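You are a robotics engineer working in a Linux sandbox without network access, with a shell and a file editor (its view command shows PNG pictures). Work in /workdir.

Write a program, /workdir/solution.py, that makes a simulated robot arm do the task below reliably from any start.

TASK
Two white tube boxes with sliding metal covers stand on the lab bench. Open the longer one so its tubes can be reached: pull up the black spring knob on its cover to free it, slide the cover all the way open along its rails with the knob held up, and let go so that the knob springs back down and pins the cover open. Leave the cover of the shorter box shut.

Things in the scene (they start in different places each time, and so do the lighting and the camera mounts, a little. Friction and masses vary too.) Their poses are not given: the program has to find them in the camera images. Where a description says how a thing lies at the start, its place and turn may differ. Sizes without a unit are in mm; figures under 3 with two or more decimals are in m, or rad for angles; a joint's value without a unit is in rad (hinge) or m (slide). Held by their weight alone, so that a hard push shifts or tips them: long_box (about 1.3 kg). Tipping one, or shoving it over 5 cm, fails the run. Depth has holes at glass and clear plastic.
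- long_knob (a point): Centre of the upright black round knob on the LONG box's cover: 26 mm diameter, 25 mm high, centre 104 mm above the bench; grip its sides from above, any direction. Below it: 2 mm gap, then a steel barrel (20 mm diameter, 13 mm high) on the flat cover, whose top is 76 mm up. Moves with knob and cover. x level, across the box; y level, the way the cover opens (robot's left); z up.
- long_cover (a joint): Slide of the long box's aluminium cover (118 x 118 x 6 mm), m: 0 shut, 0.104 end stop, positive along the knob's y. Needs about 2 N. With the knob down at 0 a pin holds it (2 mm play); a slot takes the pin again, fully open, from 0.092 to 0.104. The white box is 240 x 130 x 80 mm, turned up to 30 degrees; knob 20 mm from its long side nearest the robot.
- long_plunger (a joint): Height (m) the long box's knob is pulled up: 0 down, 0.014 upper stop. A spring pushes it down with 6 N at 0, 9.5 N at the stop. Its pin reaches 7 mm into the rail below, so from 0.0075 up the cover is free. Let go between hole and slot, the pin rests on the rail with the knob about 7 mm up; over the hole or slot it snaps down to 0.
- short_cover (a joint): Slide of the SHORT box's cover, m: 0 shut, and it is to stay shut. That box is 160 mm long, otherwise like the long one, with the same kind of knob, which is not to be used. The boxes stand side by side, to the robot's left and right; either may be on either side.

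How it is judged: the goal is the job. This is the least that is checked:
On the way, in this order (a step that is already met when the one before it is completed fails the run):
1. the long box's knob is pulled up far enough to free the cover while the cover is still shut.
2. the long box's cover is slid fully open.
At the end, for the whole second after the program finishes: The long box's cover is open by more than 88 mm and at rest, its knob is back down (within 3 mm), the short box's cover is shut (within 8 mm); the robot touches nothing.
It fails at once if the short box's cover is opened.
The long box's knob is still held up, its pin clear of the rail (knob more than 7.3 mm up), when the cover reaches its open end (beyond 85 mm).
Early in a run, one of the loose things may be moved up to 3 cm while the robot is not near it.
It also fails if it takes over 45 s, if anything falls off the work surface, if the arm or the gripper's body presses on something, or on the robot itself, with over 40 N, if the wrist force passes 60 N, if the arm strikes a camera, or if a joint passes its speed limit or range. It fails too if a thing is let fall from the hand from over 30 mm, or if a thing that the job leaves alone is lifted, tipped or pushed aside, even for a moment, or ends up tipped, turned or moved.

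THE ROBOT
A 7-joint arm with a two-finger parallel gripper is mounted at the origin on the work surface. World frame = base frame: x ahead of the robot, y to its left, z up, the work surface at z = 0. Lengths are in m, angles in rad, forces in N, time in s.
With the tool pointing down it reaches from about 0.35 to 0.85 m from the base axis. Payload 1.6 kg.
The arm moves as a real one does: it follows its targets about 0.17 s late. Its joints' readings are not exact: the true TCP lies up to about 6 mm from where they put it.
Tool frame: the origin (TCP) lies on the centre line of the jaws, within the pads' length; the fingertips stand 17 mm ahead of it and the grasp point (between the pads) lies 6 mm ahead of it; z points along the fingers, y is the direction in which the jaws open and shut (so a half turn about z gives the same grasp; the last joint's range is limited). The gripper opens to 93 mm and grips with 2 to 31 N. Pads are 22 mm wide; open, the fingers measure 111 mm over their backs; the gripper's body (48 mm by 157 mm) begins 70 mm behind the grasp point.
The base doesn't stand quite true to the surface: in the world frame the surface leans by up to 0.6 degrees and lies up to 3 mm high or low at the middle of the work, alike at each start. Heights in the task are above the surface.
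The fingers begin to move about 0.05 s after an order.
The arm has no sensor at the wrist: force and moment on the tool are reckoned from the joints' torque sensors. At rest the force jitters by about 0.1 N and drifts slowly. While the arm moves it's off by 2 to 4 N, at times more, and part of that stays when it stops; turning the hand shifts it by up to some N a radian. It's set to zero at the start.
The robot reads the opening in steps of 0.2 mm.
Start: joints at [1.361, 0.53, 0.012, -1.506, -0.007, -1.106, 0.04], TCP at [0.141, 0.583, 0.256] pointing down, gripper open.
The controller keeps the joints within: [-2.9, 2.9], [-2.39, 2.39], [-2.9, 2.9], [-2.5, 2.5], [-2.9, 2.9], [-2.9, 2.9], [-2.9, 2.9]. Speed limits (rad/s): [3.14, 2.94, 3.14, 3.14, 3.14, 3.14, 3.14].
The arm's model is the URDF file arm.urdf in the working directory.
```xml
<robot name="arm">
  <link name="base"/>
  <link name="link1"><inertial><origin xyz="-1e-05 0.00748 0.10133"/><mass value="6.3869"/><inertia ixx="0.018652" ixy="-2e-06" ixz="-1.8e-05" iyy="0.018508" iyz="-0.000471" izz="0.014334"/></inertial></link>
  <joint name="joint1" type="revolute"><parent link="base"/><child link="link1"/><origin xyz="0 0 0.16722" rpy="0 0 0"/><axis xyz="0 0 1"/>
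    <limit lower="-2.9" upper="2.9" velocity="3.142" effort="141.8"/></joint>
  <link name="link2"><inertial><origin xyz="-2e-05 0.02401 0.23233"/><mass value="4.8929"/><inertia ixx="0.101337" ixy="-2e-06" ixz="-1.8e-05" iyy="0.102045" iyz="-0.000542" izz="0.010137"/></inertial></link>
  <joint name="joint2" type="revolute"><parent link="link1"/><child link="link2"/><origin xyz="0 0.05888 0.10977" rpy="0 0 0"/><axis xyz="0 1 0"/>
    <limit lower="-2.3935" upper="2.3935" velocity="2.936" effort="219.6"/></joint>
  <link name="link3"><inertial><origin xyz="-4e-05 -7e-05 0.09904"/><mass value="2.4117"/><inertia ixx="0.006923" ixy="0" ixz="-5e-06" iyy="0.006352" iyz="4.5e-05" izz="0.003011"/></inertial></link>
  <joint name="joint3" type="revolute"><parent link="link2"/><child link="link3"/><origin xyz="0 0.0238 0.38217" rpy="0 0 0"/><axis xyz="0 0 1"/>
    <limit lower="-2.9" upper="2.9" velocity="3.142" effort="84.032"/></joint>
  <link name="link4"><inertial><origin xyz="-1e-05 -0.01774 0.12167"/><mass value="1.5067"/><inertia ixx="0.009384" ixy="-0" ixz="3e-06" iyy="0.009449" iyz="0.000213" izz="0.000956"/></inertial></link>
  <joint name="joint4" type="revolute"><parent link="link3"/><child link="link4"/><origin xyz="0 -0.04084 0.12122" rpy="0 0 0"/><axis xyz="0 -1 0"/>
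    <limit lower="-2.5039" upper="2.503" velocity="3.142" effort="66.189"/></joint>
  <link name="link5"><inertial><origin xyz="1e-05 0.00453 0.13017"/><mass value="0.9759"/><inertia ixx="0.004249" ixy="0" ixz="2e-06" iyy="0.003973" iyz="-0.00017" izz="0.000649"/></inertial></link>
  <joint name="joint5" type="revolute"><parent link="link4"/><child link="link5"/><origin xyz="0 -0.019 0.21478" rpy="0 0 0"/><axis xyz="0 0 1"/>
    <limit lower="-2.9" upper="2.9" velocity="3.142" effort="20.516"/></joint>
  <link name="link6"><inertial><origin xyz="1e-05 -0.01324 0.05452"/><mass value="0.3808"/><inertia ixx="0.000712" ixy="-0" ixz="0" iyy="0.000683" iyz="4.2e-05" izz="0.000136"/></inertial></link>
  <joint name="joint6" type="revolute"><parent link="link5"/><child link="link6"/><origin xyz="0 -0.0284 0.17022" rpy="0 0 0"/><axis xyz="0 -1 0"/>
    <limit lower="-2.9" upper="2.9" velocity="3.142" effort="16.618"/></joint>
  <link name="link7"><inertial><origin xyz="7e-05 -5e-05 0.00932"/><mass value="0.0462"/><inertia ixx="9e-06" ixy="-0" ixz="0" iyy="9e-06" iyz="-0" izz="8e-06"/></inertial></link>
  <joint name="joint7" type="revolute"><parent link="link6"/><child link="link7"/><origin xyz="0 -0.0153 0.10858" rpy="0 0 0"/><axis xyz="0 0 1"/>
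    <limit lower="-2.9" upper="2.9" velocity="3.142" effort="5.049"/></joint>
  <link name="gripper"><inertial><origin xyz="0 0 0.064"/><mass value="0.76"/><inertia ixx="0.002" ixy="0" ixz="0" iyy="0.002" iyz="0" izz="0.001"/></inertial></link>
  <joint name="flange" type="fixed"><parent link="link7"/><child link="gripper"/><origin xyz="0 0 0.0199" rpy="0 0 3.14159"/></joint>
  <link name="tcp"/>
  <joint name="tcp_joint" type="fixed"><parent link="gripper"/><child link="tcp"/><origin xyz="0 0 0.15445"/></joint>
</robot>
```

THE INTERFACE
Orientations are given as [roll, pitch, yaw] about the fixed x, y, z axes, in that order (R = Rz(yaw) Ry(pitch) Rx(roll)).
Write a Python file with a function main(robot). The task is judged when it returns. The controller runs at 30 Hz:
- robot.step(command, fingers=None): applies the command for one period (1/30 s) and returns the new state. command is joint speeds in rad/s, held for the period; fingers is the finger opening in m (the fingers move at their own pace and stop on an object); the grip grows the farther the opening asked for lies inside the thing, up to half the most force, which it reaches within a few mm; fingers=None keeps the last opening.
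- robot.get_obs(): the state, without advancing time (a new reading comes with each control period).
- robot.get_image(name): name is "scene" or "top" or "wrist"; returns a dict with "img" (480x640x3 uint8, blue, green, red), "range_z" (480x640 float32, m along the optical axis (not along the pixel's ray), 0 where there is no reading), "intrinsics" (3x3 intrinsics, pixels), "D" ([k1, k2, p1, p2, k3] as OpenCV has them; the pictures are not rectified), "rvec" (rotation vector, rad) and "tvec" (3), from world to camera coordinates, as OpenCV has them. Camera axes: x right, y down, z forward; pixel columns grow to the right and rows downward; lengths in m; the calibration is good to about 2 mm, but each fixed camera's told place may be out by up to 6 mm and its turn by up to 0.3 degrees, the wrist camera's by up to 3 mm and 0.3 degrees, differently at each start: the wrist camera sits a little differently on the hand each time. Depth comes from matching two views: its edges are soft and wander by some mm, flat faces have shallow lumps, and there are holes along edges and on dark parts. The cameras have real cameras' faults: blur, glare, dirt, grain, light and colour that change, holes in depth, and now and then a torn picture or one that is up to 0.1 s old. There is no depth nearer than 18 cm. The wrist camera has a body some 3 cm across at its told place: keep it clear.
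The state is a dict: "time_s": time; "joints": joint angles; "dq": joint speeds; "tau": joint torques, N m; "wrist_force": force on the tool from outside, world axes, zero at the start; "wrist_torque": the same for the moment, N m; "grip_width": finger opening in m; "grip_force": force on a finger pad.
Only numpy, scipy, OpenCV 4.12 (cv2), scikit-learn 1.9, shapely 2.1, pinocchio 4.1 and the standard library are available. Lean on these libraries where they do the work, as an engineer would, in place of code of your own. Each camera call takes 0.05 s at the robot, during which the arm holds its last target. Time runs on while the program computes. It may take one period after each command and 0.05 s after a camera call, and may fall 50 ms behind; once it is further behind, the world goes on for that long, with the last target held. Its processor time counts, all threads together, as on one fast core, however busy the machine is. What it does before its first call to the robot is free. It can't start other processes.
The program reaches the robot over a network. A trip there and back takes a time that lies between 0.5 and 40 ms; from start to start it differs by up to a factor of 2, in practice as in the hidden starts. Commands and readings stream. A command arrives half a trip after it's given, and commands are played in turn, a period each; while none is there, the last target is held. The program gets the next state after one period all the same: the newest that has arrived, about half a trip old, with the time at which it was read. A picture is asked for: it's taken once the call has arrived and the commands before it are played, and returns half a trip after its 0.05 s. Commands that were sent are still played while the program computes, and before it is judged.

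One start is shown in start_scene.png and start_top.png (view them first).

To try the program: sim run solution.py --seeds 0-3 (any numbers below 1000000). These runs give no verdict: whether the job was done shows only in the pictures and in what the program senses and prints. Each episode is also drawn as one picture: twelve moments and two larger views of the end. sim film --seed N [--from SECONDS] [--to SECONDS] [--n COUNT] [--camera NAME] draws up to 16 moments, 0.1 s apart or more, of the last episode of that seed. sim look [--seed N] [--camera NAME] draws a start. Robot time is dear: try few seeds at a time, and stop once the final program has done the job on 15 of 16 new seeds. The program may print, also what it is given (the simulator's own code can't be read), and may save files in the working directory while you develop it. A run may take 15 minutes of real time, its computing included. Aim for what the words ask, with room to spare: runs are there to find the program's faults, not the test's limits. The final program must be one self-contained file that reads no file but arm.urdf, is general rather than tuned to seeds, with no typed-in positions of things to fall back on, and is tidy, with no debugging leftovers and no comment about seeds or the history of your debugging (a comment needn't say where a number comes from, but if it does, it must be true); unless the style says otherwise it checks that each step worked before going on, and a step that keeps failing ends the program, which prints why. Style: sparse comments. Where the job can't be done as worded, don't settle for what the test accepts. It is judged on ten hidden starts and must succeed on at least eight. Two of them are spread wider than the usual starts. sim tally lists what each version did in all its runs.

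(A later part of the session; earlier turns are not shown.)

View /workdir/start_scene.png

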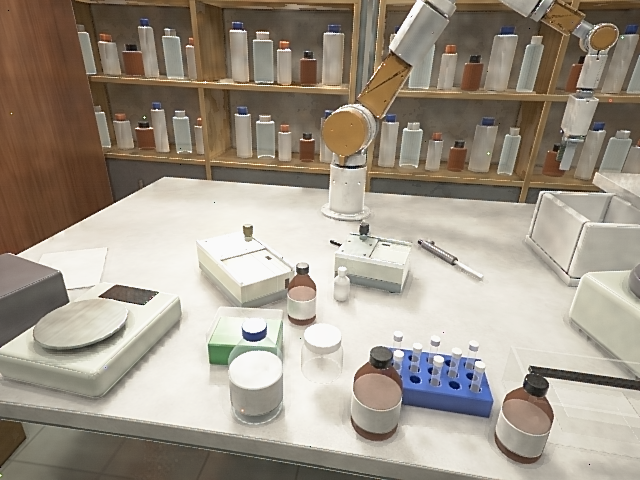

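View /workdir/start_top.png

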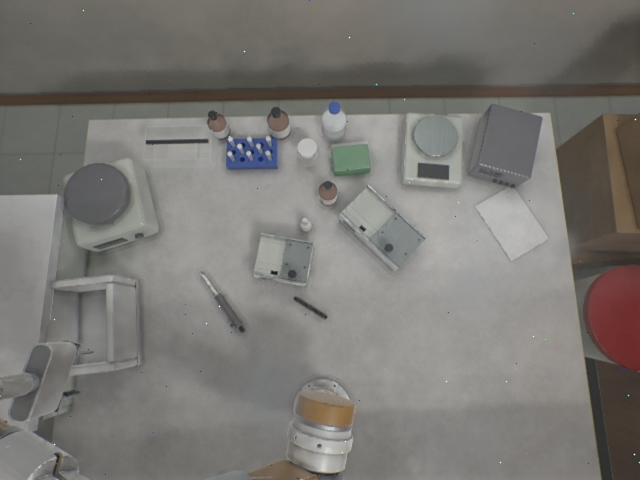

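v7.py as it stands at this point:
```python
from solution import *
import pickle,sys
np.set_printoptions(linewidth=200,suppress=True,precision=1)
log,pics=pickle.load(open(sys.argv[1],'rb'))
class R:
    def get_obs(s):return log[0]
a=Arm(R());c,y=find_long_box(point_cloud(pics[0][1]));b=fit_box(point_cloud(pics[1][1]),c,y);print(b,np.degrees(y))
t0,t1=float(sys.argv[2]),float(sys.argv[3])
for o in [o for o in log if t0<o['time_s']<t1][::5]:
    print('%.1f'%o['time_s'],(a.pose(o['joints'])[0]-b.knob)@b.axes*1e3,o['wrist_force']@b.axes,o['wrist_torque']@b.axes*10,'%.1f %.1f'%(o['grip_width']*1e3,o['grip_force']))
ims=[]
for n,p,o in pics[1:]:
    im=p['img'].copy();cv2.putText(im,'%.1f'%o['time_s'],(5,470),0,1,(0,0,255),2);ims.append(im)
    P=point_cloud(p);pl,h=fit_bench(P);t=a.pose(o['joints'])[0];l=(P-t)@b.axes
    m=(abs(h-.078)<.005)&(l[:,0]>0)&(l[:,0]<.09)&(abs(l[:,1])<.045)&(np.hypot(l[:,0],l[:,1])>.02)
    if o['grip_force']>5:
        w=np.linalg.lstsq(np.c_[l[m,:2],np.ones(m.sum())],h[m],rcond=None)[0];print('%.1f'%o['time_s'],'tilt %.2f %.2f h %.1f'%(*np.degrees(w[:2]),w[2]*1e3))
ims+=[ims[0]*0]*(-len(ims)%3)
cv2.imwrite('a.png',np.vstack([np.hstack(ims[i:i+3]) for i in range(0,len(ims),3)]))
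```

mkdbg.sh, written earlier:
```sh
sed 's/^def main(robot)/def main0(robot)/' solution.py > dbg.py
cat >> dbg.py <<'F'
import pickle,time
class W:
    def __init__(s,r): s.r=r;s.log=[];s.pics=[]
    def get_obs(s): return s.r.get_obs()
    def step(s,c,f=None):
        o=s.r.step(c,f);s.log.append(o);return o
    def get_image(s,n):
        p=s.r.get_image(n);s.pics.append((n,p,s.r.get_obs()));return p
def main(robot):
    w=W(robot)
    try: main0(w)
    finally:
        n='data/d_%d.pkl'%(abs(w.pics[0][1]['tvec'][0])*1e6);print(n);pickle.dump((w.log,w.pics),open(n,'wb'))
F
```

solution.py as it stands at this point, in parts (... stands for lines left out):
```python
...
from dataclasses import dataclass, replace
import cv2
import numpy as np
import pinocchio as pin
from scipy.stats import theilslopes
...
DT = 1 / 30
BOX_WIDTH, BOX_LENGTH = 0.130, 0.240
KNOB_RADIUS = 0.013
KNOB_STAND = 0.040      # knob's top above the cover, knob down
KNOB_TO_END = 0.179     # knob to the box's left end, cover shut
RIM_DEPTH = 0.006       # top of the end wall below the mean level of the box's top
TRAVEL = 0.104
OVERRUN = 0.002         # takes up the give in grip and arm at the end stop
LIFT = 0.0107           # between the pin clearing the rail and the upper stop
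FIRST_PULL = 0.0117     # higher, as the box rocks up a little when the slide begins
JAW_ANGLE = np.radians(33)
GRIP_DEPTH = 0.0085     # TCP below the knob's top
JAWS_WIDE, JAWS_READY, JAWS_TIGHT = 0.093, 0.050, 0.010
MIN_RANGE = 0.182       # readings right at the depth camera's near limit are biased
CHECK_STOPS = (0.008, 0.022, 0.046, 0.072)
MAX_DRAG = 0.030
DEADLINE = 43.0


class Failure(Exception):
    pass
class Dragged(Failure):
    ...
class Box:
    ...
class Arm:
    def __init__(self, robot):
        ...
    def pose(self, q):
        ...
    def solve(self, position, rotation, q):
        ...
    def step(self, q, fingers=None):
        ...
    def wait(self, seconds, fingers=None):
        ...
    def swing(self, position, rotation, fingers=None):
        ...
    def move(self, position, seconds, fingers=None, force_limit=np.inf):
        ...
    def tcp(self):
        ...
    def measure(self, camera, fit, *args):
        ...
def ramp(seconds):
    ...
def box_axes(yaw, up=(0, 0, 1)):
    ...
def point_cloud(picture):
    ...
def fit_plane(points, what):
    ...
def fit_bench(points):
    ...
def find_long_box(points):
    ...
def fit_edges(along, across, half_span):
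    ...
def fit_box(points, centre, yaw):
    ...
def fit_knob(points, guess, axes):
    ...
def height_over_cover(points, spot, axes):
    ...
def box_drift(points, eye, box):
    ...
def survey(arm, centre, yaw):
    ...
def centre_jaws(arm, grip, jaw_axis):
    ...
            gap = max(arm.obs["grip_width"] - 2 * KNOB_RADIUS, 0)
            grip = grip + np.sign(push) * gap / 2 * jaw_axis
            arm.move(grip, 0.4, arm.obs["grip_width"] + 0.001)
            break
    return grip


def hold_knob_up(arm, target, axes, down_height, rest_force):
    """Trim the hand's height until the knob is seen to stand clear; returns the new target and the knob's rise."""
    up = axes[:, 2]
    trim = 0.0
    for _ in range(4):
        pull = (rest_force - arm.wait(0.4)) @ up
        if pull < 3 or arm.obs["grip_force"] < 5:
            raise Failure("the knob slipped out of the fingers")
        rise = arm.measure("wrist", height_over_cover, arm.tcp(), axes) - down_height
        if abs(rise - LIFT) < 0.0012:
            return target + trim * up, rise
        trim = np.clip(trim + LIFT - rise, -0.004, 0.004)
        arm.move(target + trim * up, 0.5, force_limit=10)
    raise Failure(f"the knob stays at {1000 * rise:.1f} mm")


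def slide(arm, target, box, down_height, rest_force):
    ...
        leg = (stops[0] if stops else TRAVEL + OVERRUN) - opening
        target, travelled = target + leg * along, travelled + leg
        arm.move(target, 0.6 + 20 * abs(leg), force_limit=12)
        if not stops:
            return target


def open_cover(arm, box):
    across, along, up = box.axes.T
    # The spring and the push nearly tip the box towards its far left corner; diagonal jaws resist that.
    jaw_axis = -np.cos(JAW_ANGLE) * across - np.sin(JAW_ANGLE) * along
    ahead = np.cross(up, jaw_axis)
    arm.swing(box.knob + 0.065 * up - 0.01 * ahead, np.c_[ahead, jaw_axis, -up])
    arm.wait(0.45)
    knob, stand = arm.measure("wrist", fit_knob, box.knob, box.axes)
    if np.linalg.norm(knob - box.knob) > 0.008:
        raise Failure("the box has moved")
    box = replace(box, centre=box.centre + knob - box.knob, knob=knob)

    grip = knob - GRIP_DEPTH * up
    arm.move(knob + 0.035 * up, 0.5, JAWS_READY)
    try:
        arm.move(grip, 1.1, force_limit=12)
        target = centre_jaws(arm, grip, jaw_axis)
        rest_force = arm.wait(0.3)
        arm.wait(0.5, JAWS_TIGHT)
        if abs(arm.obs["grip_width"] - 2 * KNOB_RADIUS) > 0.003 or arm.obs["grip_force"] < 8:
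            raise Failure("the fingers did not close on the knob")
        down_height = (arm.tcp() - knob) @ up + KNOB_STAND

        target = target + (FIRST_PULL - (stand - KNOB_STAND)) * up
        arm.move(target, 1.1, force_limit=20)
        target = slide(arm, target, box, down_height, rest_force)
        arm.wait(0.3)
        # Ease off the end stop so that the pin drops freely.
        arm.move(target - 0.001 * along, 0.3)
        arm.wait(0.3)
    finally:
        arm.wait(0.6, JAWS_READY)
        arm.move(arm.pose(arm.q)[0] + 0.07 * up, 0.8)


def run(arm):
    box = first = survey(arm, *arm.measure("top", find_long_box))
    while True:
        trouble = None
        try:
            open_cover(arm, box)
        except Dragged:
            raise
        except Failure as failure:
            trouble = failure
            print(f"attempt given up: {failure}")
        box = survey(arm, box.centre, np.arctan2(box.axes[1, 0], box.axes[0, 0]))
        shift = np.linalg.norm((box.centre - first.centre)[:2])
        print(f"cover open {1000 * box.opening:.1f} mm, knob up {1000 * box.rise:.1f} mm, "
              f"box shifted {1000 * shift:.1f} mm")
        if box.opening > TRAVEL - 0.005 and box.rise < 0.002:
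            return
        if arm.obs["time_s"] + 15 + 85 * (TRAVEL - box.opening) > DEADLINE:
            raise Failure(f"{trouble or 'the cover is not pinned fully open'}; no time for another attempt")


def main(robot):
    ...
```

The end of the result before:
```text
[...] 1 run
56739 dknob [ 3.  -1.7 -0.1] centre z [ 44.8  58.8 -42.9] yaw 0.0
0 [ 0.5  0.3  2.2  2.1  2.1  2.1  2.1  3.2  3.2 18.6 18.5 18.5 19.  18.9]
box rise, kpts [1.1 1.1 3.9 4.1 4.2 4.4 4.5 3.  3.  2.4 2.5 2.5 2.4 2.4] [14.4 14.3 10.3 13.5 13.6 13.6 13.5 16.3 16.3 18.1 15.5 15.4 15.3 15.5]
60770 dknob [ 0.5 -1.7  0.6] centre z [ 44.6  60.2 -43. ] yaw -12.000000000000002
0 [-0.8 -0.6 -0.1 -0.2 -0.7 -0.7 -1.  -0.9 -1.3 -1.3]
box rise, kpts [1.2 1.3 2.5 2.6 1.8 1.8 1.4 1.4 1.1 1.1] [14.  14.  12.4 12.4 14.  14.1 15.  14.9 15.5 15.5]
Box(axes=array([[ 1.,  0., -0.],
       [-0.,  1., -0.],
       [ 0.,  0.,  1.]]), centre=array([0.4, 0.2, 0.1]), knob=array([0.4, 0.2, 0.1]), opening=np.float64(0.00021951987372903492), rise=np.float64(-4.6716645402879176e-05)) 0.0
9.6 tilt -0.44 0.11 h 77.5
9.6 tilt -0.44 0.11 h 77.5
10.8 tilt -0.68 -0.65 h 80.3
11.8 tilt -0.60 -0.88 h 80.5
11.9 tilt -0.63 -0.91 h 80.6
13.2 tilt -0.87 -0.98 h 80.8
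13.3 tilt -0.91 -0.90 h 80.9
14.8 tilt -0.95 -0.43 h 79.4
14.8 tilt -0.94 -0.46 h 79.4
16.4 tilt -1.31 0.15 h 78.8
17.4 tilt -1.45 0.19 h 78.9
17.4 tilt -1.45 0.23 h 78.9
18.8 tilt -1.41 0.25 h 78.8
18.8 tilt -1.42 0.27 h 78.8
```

```bash
cd /workdir; python - <<'E'
s=open('solution.py').read()
def rep(a,b):
    global s
    assert s.count(a)==1,a
    s=s.replace(a,b)
rep('''LIFT = 0.0107           # between the pin clearing the rail and the upper stop
FIRST_PULL = 0.0117     # higher, as the box rocks up a little when the slide begins
JAW_ANGLE = np.radians(33)
''','''LIFT = 0.0098           # clear of the rail, but low: the spring takes weight off the box
FIRST_LIFT = 0.0105     # higher, as the box rocks up a little when the slide begins
LOW_LIFT = 0.0089       # for a box that slips on the bench
JAW_ANGLE = np.radians(45)
''')
rep("(FIRST_PULL - (stand","(FIRST_LIFT + 0.0005 - (stand")
a=s.index("def hold_knob_up");b=s.index("def open_cover")
s=s[:a]+'''def hold_knob_up(arm, target, lift, axes, down_height, rest_force):
    """Trim the hand's height until the knob is seen at lift; returns the new target and the knob's rise."""
    up = axes[:, 2]
    trim = 0.0
    for tries_left in (3, 2, 1, 0):
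        if (rest_force - arm.wait(0.1)) @ up < 3 or arm.obs["grip_force"] < 5:
            raise Failure("the knob slipped out of the fingers")
        rise = arm.measure("wrist", height_over_cover, arm.tcp(), axes) - down_height
        if abs(rise - lift) < 0.0006 or (not tries_left and 0.0083 < rise < 0.012):
            return target + trim * up, rise
        if tries_left:
            trim = np.clip(trim + lift - rise, -0.005, 0.005)
            arm.move(target + trim * up, 0.4, force_limit=10)
            arm.wait(0.3)
    raise Failure(f"the knob stays at {1000 * rise:.1f} mm")


def slide(arm, target, box, down_height, rest_force):
    """Slide in short legs, checking before each that the box has stayed behind and the knob is up."""
    along = box.axes[:, 1]
    travelled, drifts = box.opening, []
    while True:
        arm.wait(0.25)
        drifts.append(arm.measure("wrist", lambda points: box_drift(points, arm.eye, box)))
        drag = max(drifts[-1] - drifts[0], 0)
        if drag > MAX_DRAG:
            raise Dragged("the box is being dragged along with its cover")
        opening = travelled - drag
        lift = LOW_LIFT if drag > 0.004 else FIRST_LIFT if opening < 0.004 else LIFT
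        target, rise = hold_knob_up(arm, target, lift, box.axes, down_height, rest_force)
        print(f"at {1000 * opening:.0f} mm: knob held {1000 * rise:.1f} mm up, box dragged {1000 * drag:.1f} mm")
        stops = [stop for stop in CHECK_STOPS if stop > opening + 0.005]
        leg = (stops[0] if stops else TRAVEL + OVERRUN) - opening
        target, travelled = target + leg * along, travelled + leg
        arm.move(target, 0.5 + 40 * abs(leg), force_limit=12)
        if not stops:
            return target


'''+s[b:]
rep("(0.008, 0.022, 0.046, 0.072)","(0.008, 0.024, 0.048, 0.072)")
rep("+ 15 + 85 *","+ 15 + 110 *")
open('solution.py','w').write(s)
E
sh mkdbg.sh; sim run dbg.py --seeds 8; sim run dbg.py --seeds 12-14; sed -n 205,330p solution.py
```

```text
seed 8: ran (25.55 s, 0.34 s of it while the program computed)
  peaks (forces smoothed over 0.04 s; joint_speed as a share of its limit): {'wrist_N': 9.4, 'joint_speed': 0.34}
  printed:
    at 0 mm: knob held 9.9 mm up, box dragged 0.0 mm
    at 7 mm: knob held 9.6 mm up, box dragged 0.7 mm
    at 24 mm: knob held 10.3 mm up, box dragged 0.4 mm
    at 48 mm: knob held 9.8 mm up, box dragged 0.4 mm
    at 72 mm: knob held 10.1 mm up, box dragged 0.2 mm
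    cover open 102.7 mm, knob up 0.0 mm, box shifted 1.6 mm
    Done: the long box's cover is pinned open.
    data/d_56739.pkl
seed 8 drawn, picture: /workdir/pics/film_25_8.png
1 run
seed 12: ran (25.63 s, 0.41 s of it while the program computed)
  peaks (forces smoothed over 0.04 s; joint_speed as a share of its limit): {'wrist_N': 9.52, 'joint_speed': 0.46}
  printed:
    at -0 mm: knob held 10.4 mm up, box dragged 0.0 mm
    at 7 mm: knob held 10.0 mm up, box dragged 0.8 mm
    at 24 mm: knob held 10.0 mm up, box dragged 0.6 mm
    at 48 mm: knob held 9.8 mm up, box dragged 0.5 mm
    at 72 mm: knob held 10.3 mm up, box dragged 0.4 mm
    cover open 102.5 mm, knob up 0.1 mm, box shifted 2.0 mm
    Done: the long box's cover is pinned open.
    data/d_7582.pkl
seed 13: ran (26.23 s, 0.41 s of it while the program computed)
  peaks (forces smoothed over 0.04 s; joint_speed as a share of its limit): {'wrist_N': 9.5, 'joint_speed': 0.46}
  printed:
    at 0 mm: knob held 10.6 mm up, box dragged 0.0 mm
    at 8 mm: knob held 9.8 mm up, box dragged 0.4 mm
    at 24 mm: knob held 9.8 mm up, box dragged 0.5 mm
    at 48 mm: knob held 10.1 mm up, box dragged 0.6 mm
    at 72 mm: knob held 10.4 mm up, box dragged 0.5 mm
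    cover open 102.7 mm, knob up -0.0 mm, box shifted 2.2 mm
    Done: the long box's cover is pinned open.
    data/d_17682.pkl
seed 14: ran (30.38 s, 0.41 s of it while the program computed)
  peaks (forces smoothed over 0.04 s; joint_speed as a share of its limit): {'wrist_N': 9.21, 'joint_speed': 0.46}
  printed:
    at -1 mm: knob held 10.0 mm up, box dragged 0.0 mm
    at 7 mm: knob held 9.5 mm up, box dragged 0.7 mm
    at 19 mm: knob held 8.7 mm up, box dragged 5.4 mm
    at 33 mm: knob held 9.1 mm up, box dragged 20.5 mm
    at 45 mm: knob held 9.3 mm up, box dragged 23.3 mm
    at 68 mm: knob held 9.1 mm up, box dragged 27.0 mm
    cover open 101.9 mm, knob up 0.2 mm, box shifted 29.1 mm
    Done: the long box's cover is pinned open.
    data/d_43102.pkl
seed 12 drawn, picture: /workdir/pics/film_28_12.png
seed 13 drawn, picture: /workdir/pics/film_28_13.png
seed 14 drawn, picture: /workdir/pics/film_28_14.png
3 run
    top = points[deck][labels == np.bincount(labels).argmax()]

    x, y, _ = ((top - centre) @ box_axes(yaw)).T
    axes = box_axes(yaw - np.arctan(fit_edges(y, x, 0.10)[0].mean()), up)
    origin = top.mean(axis=0)
    x, y, _ = ((top - origin) @ axes).T
    sides, ends = fit_edges(y, x, 0.10)[1], fit_edges(x, y, 0.05)[1]
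    if abs(np.ptp(sides) - BOX_WIDTH) > 0.012 or abs(np.ptp(ends) - BOX_LENGTH) > 0.02:
        raise Failure("the thing under the hand is not the size of the long box")
    centre = origin + axes @ [sides.mean(), ends[1] - BOX_LENGTH / 2, 0]

    x, y, _ = ((points - centre) @ axes).T
    high = points[(height > 0.108) & (height < 0.135) & (abs(x + 0.045) < 0.02) & (abs(y) < 0.08)]
    if len(high) < 50:
        raise Failure("cannot see the knob")
    knob, stand = fit_knob(points, np.median(high, axis=0), axes)
    opening = (knob - centre) @ axes[:, 1] + KNOB_TO_END - BOX_LENGTH / 2
    return Box(axes, centre, knob, opening, stand - KNOB_STAND)


def fit_knob(points, guess, axes):
    """Middle of the knob's top, and its height above the cover."""
    local = (points - guess) @ axes
    disc = local[(np.hypot(local[:, 0], local[:, 1]) < 0.025) & (abs(local[:, 2]) < 0.008)]
    if len(disc) < 50:
        raise Failure("cannot see the knob")
    level = np.median(disc[:, 2])
    middle, radius = cv2.minEnclosingCircle(1000 * disc[abs(disc[:, 2] - level) < 0.003, :2].astype(np.float32))
    if abs(radius / 1000 - KNOB_RADIUS) > 0.0025:
        raise Failure("cannot make out the knob's outline")
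    knob = guess + axes @ [middle[0] / 1000, middle[1] / 1000, level]
    return knob, height_over_cover(points, knob, axes)


def height_over_cover(points, spot, axes):
    """How far a spot on the knob's axis lies above the cover."""
    local = (points - spot) @ axes
    x, y, z = local.T
    plate = (x > -0.005) & (x < 0.09) & (abs(y) < 0.05) & (np.hypot(x, y) > 0.02) & (z < -0.025) & (z > -0.06)
    return -fit_plane(local[plate], "cover")[2]


def box_drift(points, eye, box):
    """How far the box's right end has moved left. It is too near for depth, so its outline is used."""
    rim = box.centre - RIM_DEPTH * box.axes[:, 2]
    local = (points - rim) @ box.axes
    background = local[(local[:, 2] < -0.055) | (local[:, 1] < -BOX_LENGTH / 2 - 0.015)]
    eye = (eye - rim) @ box.axes
    x, y, _ = (eye + (background - eye) * eye[2] / (eye[2] - background[:, 2:])).T
    # Anything that hides the outline makes it read too far right, hence the floor and the high percentile.
    floor = -BOX_LENGTH / 2 - 0.004
    edge = [y[(abs(x - s) < 0.0025) & (y < -0.07)].max(initial=floor) for s in np.arange(-0.055, -0.02, 0.005)]
    return np.percentile(edge, 70) + BOX_LENGTH / 2


def survey(arm, centre, yaw):
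    axes = box_axes(yaw)
    arm.swing(np.r_[centre[:2] - 0.07 * axes[:2, 0], 0.24], axes * [1, -1, -1], JAWS_WIDE)
    arm.wait(0.45)
    return arm.measure("wrist", fit_box, centre, yaw)


def centre_jaws(arm, grip, jaw_axis):
    """Close slowly until one pad touches, then shift so that gripping does not shove the box."""
    width = 0.040
    rest = arm.wait(0.5, width)
    while width > 2 * KNOB_RADIUS - 0.002:
        width -= 0.0005
        arm.step(arm.q, width)
        push = (arm.obs["wrist_force"] - rest) @ jaw_axis
        if abs(push) > 0.8:
            gap = max(arm.obs["grip_width"] - 2 * KNOB_RADIUS, 0)
            grip = grip + np.sign(push) * gap / 2 * jaw_axis
            arm.move(grip, 0.4, arm.obs["grip_width"] + 0.001)
            break
    return grip


def hold_knob_up(arm, target, lift, axes, down_height, rest_force):
    """Trim the hand's height until the knob is seen at lift; returns the new target and the knob's rise."""
    up = axes[:, 2]
    trim = 0.0
    for tries_left in (3, 2, 1, 0):
        if (rest_force - arm.wait(0.1)) @ up < 3 or arm.obs["grip_force"] < 5:
            raise Failure("the knob slipped out of the fingers")
        rise = arm.measure("wrist", height_over_cover, arm.tcp(), axes) - down_height
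        if abs(rise - lift) < 0.0006 or (not tries_left and 0.0083 < rise < 0.012):
            return target + trim * up, rise
        if tries_left:
            trim = np.clip(trim + lift - rise, -0.005, 0.005)
            arm.move(target + trim * up, 0.4, force_limit=10)
            arm.wait(0.3)
    raise Failure(f"the knob stays at {1000 * rise:.1f} mm")


def slide(arm, target, box, down_height, rest_force):
    """Slide in short legs, checking before each that the box has stayed behind and the knob is up."""
    along = box.axes[:, 1]
    travelled, drifts = box.opening, []
    while True:
        arm.wait(0.25)
        drifts.append(arm.measure("wrist", lambda points: box_drift(points, arm.eye, box)))
        drag = max(drifts[-1] - drifts[0], 0)
        if drag > MAX_DRAG:
            raise Dragged("the box is being dragged along with its cover")
        opening = travelled - drag
        lift = LOW_LIFT if drag > 0.004 else FIRST_LIFT if opening < 0.004 else LIFT
        target, rise = hold_knob_up(arm, target, lift, box.axes, down_height, rest_force)
        print(f"at {1000 * opening:.0f} mm: knob held {1000 * rise:.1f} mm up, box dragged {1000 * drag:.1f} mm")
        stops = [stop for stop in CHECK_STOPS if stop > opening + 0.005]
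        leg = (stops[0] if stops else TRAVEL + OVERRUN) - opening
        target, travelled = target + leg * along, travelled + leg
        arm.move(target, 0.5 + 40 * abs(leg), force_limit=12)
        if not stops:
            return target


def open_cover(arm, box):
    across, along, up = box.axes.T
    # The spring and the push nearly tip the box towards its far left corner; diagonal jaws resist that.
    jaw_axis = -np.cos(JAW_ANGLE) * across - np.sin(JAW_ANGLE) * along
    ahead = np.cross(up, jaw_axis)
    arm.swing(box.knob + 0.065 * up - 0.01 * ahead, np.c_[ahead, jaw_axis, -up])
    arm.wait(0.45)
    knob, stand = arm.measure("wrist", fit_knob, box.knob, box.axes)
    if np.linalg.norm(knob - box.knob) > 0.008:
```

```bash
cd /workdir; python v7.py data/d_43102.pkl 7.5 27
```

View /workdir/a.png

```text
Box(axes=array([[ 0.9, -0.4, -0. ],
       [ 0.4,  0.9,  0. ],
       [ 0. , -0. ,  1. ]]), centre=array([ 0.4, -0.1,  0.1]), knob=array([ 0.4, -0.2,  0.1]), opening=np.float64(-0.0007910858858508618), rise=np.float64(4.938647617826891e-05)) 21.0
7.5 [ 1.1 -0.9 -7.7] [-0.5  1.  -0.2] [-0.7 -0.1  0.9] 34.2 0.0
7.7 [ 1.  -0.9 -7.7] [-0.5  0.9 -0.3] [-0.8 -0.   0.9] 31.8 0.0
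7.8 [ 1.1 -0.9 -7.7] [-0.7  1.2 -0.4] [-0.7 -0.   0.9] 29.1 0.0
8.0 [ 0.7 -1.2 -7.7] [-0.2  1.1 -0.2] [-0.8  0.1  0.6] 28.7 0.0
8.2 [ 0.7 -1.2 -7.7] [-0.2  0.8 -0.4] [-0.8  0.2  0.5] 29.1 0.0
8.3 [ 0.6 -1.3 -7.7] [-0.2  1.5 -0.2] [-0.7 -0.   0.9] 29.3 0.0
8.5 [ 0.2 -1.6 -7.7] [-0.2  1.2  0. ] [-0.7 -0.1  0.8] 29.3 0.0
8.7 [ 0.2 -1.7 -7.7] [-0.5  1.4  0.1] [-0.6 -0.1  0.9] 28.0 0.0
8.8 [ 0.1 -1.7 -7.7] [-1.   1.5  0.6] [-0.6  1.   1. ] 25.4 15.5
9.0 [ 0.1 -1.7 -7.7] [-0.9  1.3  0.6] [-0.7  1.2  0.9] 25.4 15.5
9.2 [ 0.1 -1.7 -7.7] [-1.   1.2  0.8] [-0.8  1.5  0.9] 25.4 15.5
9.3 [ 0.1 -1.7 -7.7] [-1.   1.4  0.9] [-0.7  1.6  1. ] 25.4 15.5
9.5 [ 0.1 -1.5 -7.6] [ 0.2 -0.4 -6.3] [-3.4 -0.7  0.9] 25.4 15.5
9.7 [-0.4 -0.8 -5.8] [ 0.3  0.8 -7.1] [-2.3 -1.   0.5] 25.4 15.5
9.8 [-0.3 -0.8 -2.3] [-0.2  2.6 -8.5] [ 0.1 -0.8  0.8] 25.4 15.5
10.0 [ 0.1 -1.   0.6] [-0.2  3.6 -9.5] [-0.1 -0.9  1.4] 25.4 15.5
10.2 [ 0.3 -1.2  2.4] [ 0.2  2.8 -9.6] [ 0.2 -0.7  1.1] 25.4 15.5
10.3 [ 0.4 -1.3  2.9] [ 0.3  2.5 -9.7] [ 0.  -0.5  0.9] 25.4 15.5
10.6 [ 0.4 -1.4  3. ] [-0.1  2.5 -9.6] [ 0.2 -0.6  1. ] 25.4 15.5
10.8 [ 0.4 -1.5  3.1] [ 0.   2.5 -9.7] [ 0.1 -0.6  1.2] 25.4 15.5
10.9 [ 0.3 -1.6  3.2] [ 0.4  2.9 -9.6] [ 0.2 -0.4  1. ] 25.4 15.5
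11.1 [ 0.3 -1.1  3.5] [-0.5  1.3 -9.4] [-3.1  1.5  1.2] 25.4 15.5
11.3 [-0.1  1.6  3.5] [-1.3 -0.4 -9.2] [-6.9  3.8  0.8] 25.4 15.6
11.4 [-0.2  4.7  3.4] [-1.1 -0.6 -9.5] [-6.8  3.9  0.2] 25.4 15.6
11.6 [-0.1  6.3  3.3] [-1.1 -0.9 -9. ] [-6.1  3.6 -0. ] 25.4 15.6
11.8 [0.1 6.8 3.2] [-1.1 -1.4 -9.3] [-6.2  3.7  0.1] 25.4 15.6
12.0 [0.2 7.  3.1] [-1.  -1.1 -9.7] [-6.3  3.9  0.1] 25.4 15.6
12.2 [0.3 7.  3.2] [-1.  -1.  -9.6] [-6.4  3.9  0.2] 25.4 15.6
12.4 [0.  7.4 4.1] [-0.9 -0.7 -9.7] [-6.1  3.6  0.1] 25.4 15.6
12.5 [-0.1  7.6  5. ] [-0.5 -0.6 -9.9] [-6.1  3.7 -0.3] 25.4 15.6
12.7 [0.1 7.4 5.2] [ -0.4  -0.4 -10. ] [-5.7  3.6 -0.2] 25.4 15.6
12.9 [0.2 7.3 5.3] [-0.3 -0.1 -9.8] [-5.6  3.5  0. ] 25.4 15.6
13.1 [0.3 7.3 5.3] [-0.7 -0.3 -9.4] [-6.4  4.1  0.1] 25.4 15.6
13.3 [0.9 7.8 5.5] [-0.7 -0.2 -9.3] [-6.1  3.7  0.5] 25.4 15.5
13.4 [ 0.6 11.   5.5] [-1.4 -0.6 -9.2] [-6.5  3.9  0.3] 25.4 15.5
13.6 [ 0.5 15.3  5.4] [-1.7 -1.1 -9.2] [-6.2  3.3  0.4] 25.4 15.5
13.8 [ 0.4 19.5  5.4] [-0.6 -1.  -9.1] [-5.7  3.2 -0.6] 25.4 15.5
13.9 [ 0.4 22.4  5.4] [-0.8 -0.8 -9.1] [-5.6  2.7 -0.5] 25.4 15.5
14.1 [ 0.4 23.6  5.3] [-0.3 -1.1 -9.2] [-5.7  2.9 -1. ] 25.4 15.5
14.3 [ 0.4 23.8  5.3] [-0.4 -0.8 -9.2] [-5.7  2.8 -0.9] 25.4 15.5
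14.5 [ 0.3 23.8  5.3] [-0.3 -0.9 -9.5] [-5.8  2.8 -1.1] 25.4 15.5
14.7 [ 0.3 23.9  5.3] [ 0.1 -1.1 -9.1] [-5.8  2.8 -1.1] 25.4 15.5
14.9 [ 0.3 24.5  5.3] [-0.1 -1.3 -9.2] [-5.9  2.9 -1.3] 25.4 15.5
15.0 [ 0.3 26.4  5.3] [-0.5 -1.4 -9.5] [-5.8  2.6 -1. ] 25.4 15.5
15.2 [ 0.3 30.   5.3] [-0.7 -1.9 -9.5] [-5.5  2.4 -1.3] 25.4 15.5
15.4 [ 0.4 34.8  5.3] [ 0.2 -2.  -9.3] [-5.   2.2 -2. ] 25.4 15.5
15.5 [ 0.4 40.2  5.3] [ 0.4 -1.6 -8.9] [-4.7  1.9 -1.9] 25.4 15.5
15.7 [ 0.3 45.2  5.3] [-0.  -1.9 -9. ] [-4.1  1.7 -1.5] 25.4 15.5
15.9 [ 0.3 49.1  5.3] [-0.9 -1.2 -8.8] [-4.2  1.5 -0.7] 25.4 15.5
16.0 [ 0.3 51.5  5.3] [-0.8 -0.6 -9.1] [-4.8  1.7 -0.5] 25.4 15.5
16.2 [ 0.3 52.3  5.3] [-0.4 -0.9 -9.1] [-4.7  1.9 -0.9] 25.4 15.5
16.4 [ 0.3 52.4  5.3] [-0.5 -0.8 -9.3] [-4.7  2.  -1. ] 25.4 15.5
16.6 [ 0.3 52.5  5.3] [-0.4 -1.  -9.1] [-4.8  2.  -1. ] 25.4 15.5
16.8 [ 0.3 52.5  5.3] [-0.5 -1.  -9.1] [-4.7  1.9 -0.9] 25.4 15.5
17.0 [ 0.4 52.4  5.2] [-0.5 -1.4 -8.7] [-4.4  2.  -1. ] 25.4 15.5
17.1 [ 0.4 52.4  4.8] [-0.7 -1.1 -8.7] [-4.1  1.7 -1. ] 25.4 15.5
17.3 [ 0.3 52.5  4.5] [-0.3 -0.9 -8.7] [-4.   1.5 -0.9] 25.4 15.5
17.5 [ 0.3 52.5  4.5] [-0.3 -1.  -8.3] [-4.   1.5 -1. ] 25.4 15.5
17.7 [ 0.3 52.5  4.3] [-0.4 -0.7 -8.3] [-3.9  1.4 -0.9] 25.4 15.5
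17.9 [ 0.3 52.5  3.9] [-0.6 -0.7 -8.3] [-4.   1.3 -0.8] 25.4 15.5
18.0 [ 0.3 52.5  3.7] [-0.7 -0.8 -8.3] [-3.9  1.2 -0.6] 25.4 15.5
18.2 [ 0.3 52.5  3.7] [-0.7 -0.7 -8.5] [-3.9  1.2 -0.6] 25.4 15.5
18.4 [ 0.3 52.5  3.7] [-0.5 -0.7 -8.5] [-3.8  1.1 -0.6] 25.4 15.5
18.6 [ 0.3 52.8  3.6] [-0.4 -0.9 -8.4] [-4.   1.4 -0.9] 25.4 15.5
18.7 [ 0.2 54.4  3.2] [-0.4 -1.2 -8.3] [-3.7  1.1 -1.2] 25.4 15.5
18.9 [ 0.2 57.6  3.4] [-0.5 -1.6 -8.6] [-4.   1.2 -1.3] 25.4 15.5
19.1 [ 0.3 61.6  3.7] [-0.4 -1.4 -9.2] [-4.3  1.2 -1.3] 25.4 15.5
19.2 [ 0.3 65.2  3.7] [ 0.2 -1.2 -9.4] [-4.1  1.4 -1.6] 25.4 15.5
19.4 [ 0.3 67.1  3.7] [ 0.5 -0.9 -8.8] [-3.7  1.4 -1.8] 25.4 15.5
19.6 [ 0.3 67.6  3.7] [ 0.2 -1.2 -9. ] [-3.7  1.4 -1.9] 25.4 15.5
19.8 [ 0.3 67.6  3.6] [ 0.6 -1.2 -8.9] [-3.7  1.3 -1.8] 25.4 15.5
20.0 [ 0.3 67.6  3.7] [ 0.6 -0.9 -9.1] [-3.8  1.3 -1.7] 25.4 15.5
20.2 [ 0.3 67.9  3.7] [ 0.4 -0.9 -8.9] [-3.8  1.4 -1.7] 25.4 15.5
20.3 [ 0.3 69.3  3.6] [ 0.  -1.2 -8.7] [-3.8  1.2 -1.5] 25.4 15.5
20.5 [ 0.3 72.3  3.7] [-0.1 -1.2 -8.8] [-3.6  0.8 -1.5] 25.4 15.5
20.7 [ 0.4 76.8  3.7] [ 0.7 -0.6 -9. ] [-3.7  1.  -1.7] 25.4 15.5
20.8 [ 0.3 82.   3.7] [ 0.1 -0.1 -9.3] [-4.2  1.3 -1.1] 25.4 15.5
21.0 [ 0.3 86.9  3.7] [ 0.6 -0.5 -8.9] [-3.6  1.2 -1.7] 25.4 15.5
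21.2 [ 0.3 90.9  3.7] [ 0.4 -0.7 -8.6] [-3.1  1.  -1.6] 25.4 15.5
21.3 [ 0.3 93.4  3.7] [ 0.9 -0.6 -8.7] [-3.3  1.1 -1.9] 25.4 15.5
21.5 [ 0.3 94.3  3.7] [ 0.9 -0.9 -8.6] [-3.2  1.1 -2. ] 25.4 15.5
21.7 [ 0.3 94.4  3.6] [ 1.  -0.8 -8.6] [-3.2  1.2 -2. ] 25.4 15.5
21.9 [ 0.3 94.5  3.6] [ 1.1 -0.8 -8.6] [-3.1  1.1 -2.1] 25.4 15.5
22.1 [ 0.3 94.5  3.6] [ 0.7 -0.6 -8.4] [-3.3  1.3 -1.9] 25.4 15.5
22.3 [ 0.3 94.5  3.6] [ 0.7 -0.6 -8.1] [-3.   1.7 -2. ] 25.4 15.5
22.4 [ 0.3 94.5  3.3] [ 0.6 -0.3 -8.1] [-2.9  1.8 -1.9] 25.4 15.5
22.6 [ 0.3 94.5  3. ] [ 0.7 -0.6 -8.2] [-3.1  1.9 -2. ] 25.4 15.5
22.8 [ 0.3 94.5  3. ] [ 0.8 -0.5 -7.8] [-3.1  1.8 -2.1] 25.4 15.5
23.0 [ 0.3 94.5  3. ] [ 0.6 -0.5 -8. ] [-3.1  1.9 -2. ] 25.4 15.5
23.1 [ 0.3 95.2  2.8] [ 0.4 -0.8 -7.8] [-2.9  1.7 -1.9] 25.4 15.5
23.3 [ 0.2 97.   2.5] [ 0.5 -1.  -7.7] [-2.8  1.3 -2. ] 25.4 15.5
23.5 [  0.4 100.2   2.8] [ 0.5 -1.1 -8.5] [-3.3  1.2 -1.9] 25.4 15.5
23.6 [  0.4 104.8   2.9] [ 1.1 -1.1 -8.5] [-3.1  1.1 -2.3] 25.4 15.5
23.8 [  0.4 110.2   2.9] [ 0.4 -1.3 -9.4] [-3.6  0.8 -1.5] 25.4 15.5
24.0 [  0.4 116.    3. ] [ 0.3 -1.7 -9.1] [-3.3  0.3 -1.4] 25.4 15.5
24.1 [  0.4 121.5   3. ] [ 0.9 -0.6 -9.3] [-3.8  0.3 -1.5] 25.4 15.5
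24.3 [  0.4 126.1   3. ] [  0.8  -0.9 -10. ] [-3.9  0.3 -1.6] 25.4 15.5
24.5 [  0.4 129.4   2.9] [  0.9  -1.  -10.2] [-4.   0.2 -1.5] 25.4 15.5
24.6 [  0.4 131.3   2.9] [ 1.  -1.5 -9.9] [-3.4 -0.  -1.8] 25.4 15.5
24.8 [  0.3 132.    2.9] [ 0.6 -1.6 -9.6] [-3.9  0.6 -1.6] 25.4 15.5
25.0 [  0.3 132.1   2.9] [ 0.6 -1.5 -9.6] [-4.1  0.7 -1.7] 25.4 15.5
25.1 [  0.3 132.2   2.9] [ 0.6 -1.4 -9.4] [-4.   0.7 -1.7] 25.4 15.5
25.3 [  0.3 132.2   2.9] [ 0.5 -1.5 -9.3] [-4.   0.7 -1.7] 25.4 15.5
25.5 [  0.2 132.    2.9] [ 0.6  0.1 -9.5] [-1.9  0.6 -1.4] 25.4 15.5
25.6 [ -0.1 131.8   2.9] [ 0.3  0.6 -9.6] [-1.3  0.6 -0.9] 25.4 15.5
25.8 [  0.9 131.1   3.3] [-0.5  1.1 -1.1] [-1.6  0.2  1.1] 44.9 0.0
26.0 [  1.  130.9   3.4] [-0.5  1.3 -1.2] [-1.6  0.4  1. ] 49.9 0.0
26.1 [  1.  130.9   3.4] [-0.4  1.3 -1.1] [-1.5  0.4  0.9] 49.9 0.0
26.3 [  0.9 130.9   3.3] [-0.2  0.9 -1.2] [-1.5  0.4  0.8] 49.9 0.0
26.5 [  0.2 131.2   3.9] [-0.5  0.5 -1.5] [-1.4  0.4  0.6] 49.9 0.0
26.6 [ -0.3 131.5  15.3] [ 0.7  0.6 -0.9] [-0.7  0.6 -0.5] 49.9 0.0
26.8 [  0.5 131.   39.6] [-0.3  0.8 -0.6] [-1.1  0.2  0.7] 49.9 0.0
27.0 [  1.3 130.6  62.7] [-1.2  1.  -0.8] [-1.6  0.1  1.6] 49.9 0.0
10.5 tilt -0.75 0.31 h 77.8
10.7 tilt -0.73 0.28 h 77.8
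11.9 tilt -0.97 -0.26 h 80.3
12.0 tilt -1.09 -0.26 h 80.3
12.9 tilt -0.93 -0.54 h 80.6
14.3 tilt -0.97 -0.89 h 81.3
14.5 tilt -1.11 -0.74 h 81.4
16.4 tilt -1.15 -0.50 h 80.4
16.6 tilt -1.24 -0.44 h 80.5
17.4 tilt -1.20 -0.24 h 79.9
18.3 tilt -1.20 -0.09 h 79.6
19.7 tilt -1.39 0.09 h 79.4
19.9 tilt -1.49 0.11 h 79.5
21.8 tilt -1.61 0.40 h 79.2
21.9 tilt -1.62 0.43 h 79.2
22.8 tilt -1.58 0.41 h 79.1
```

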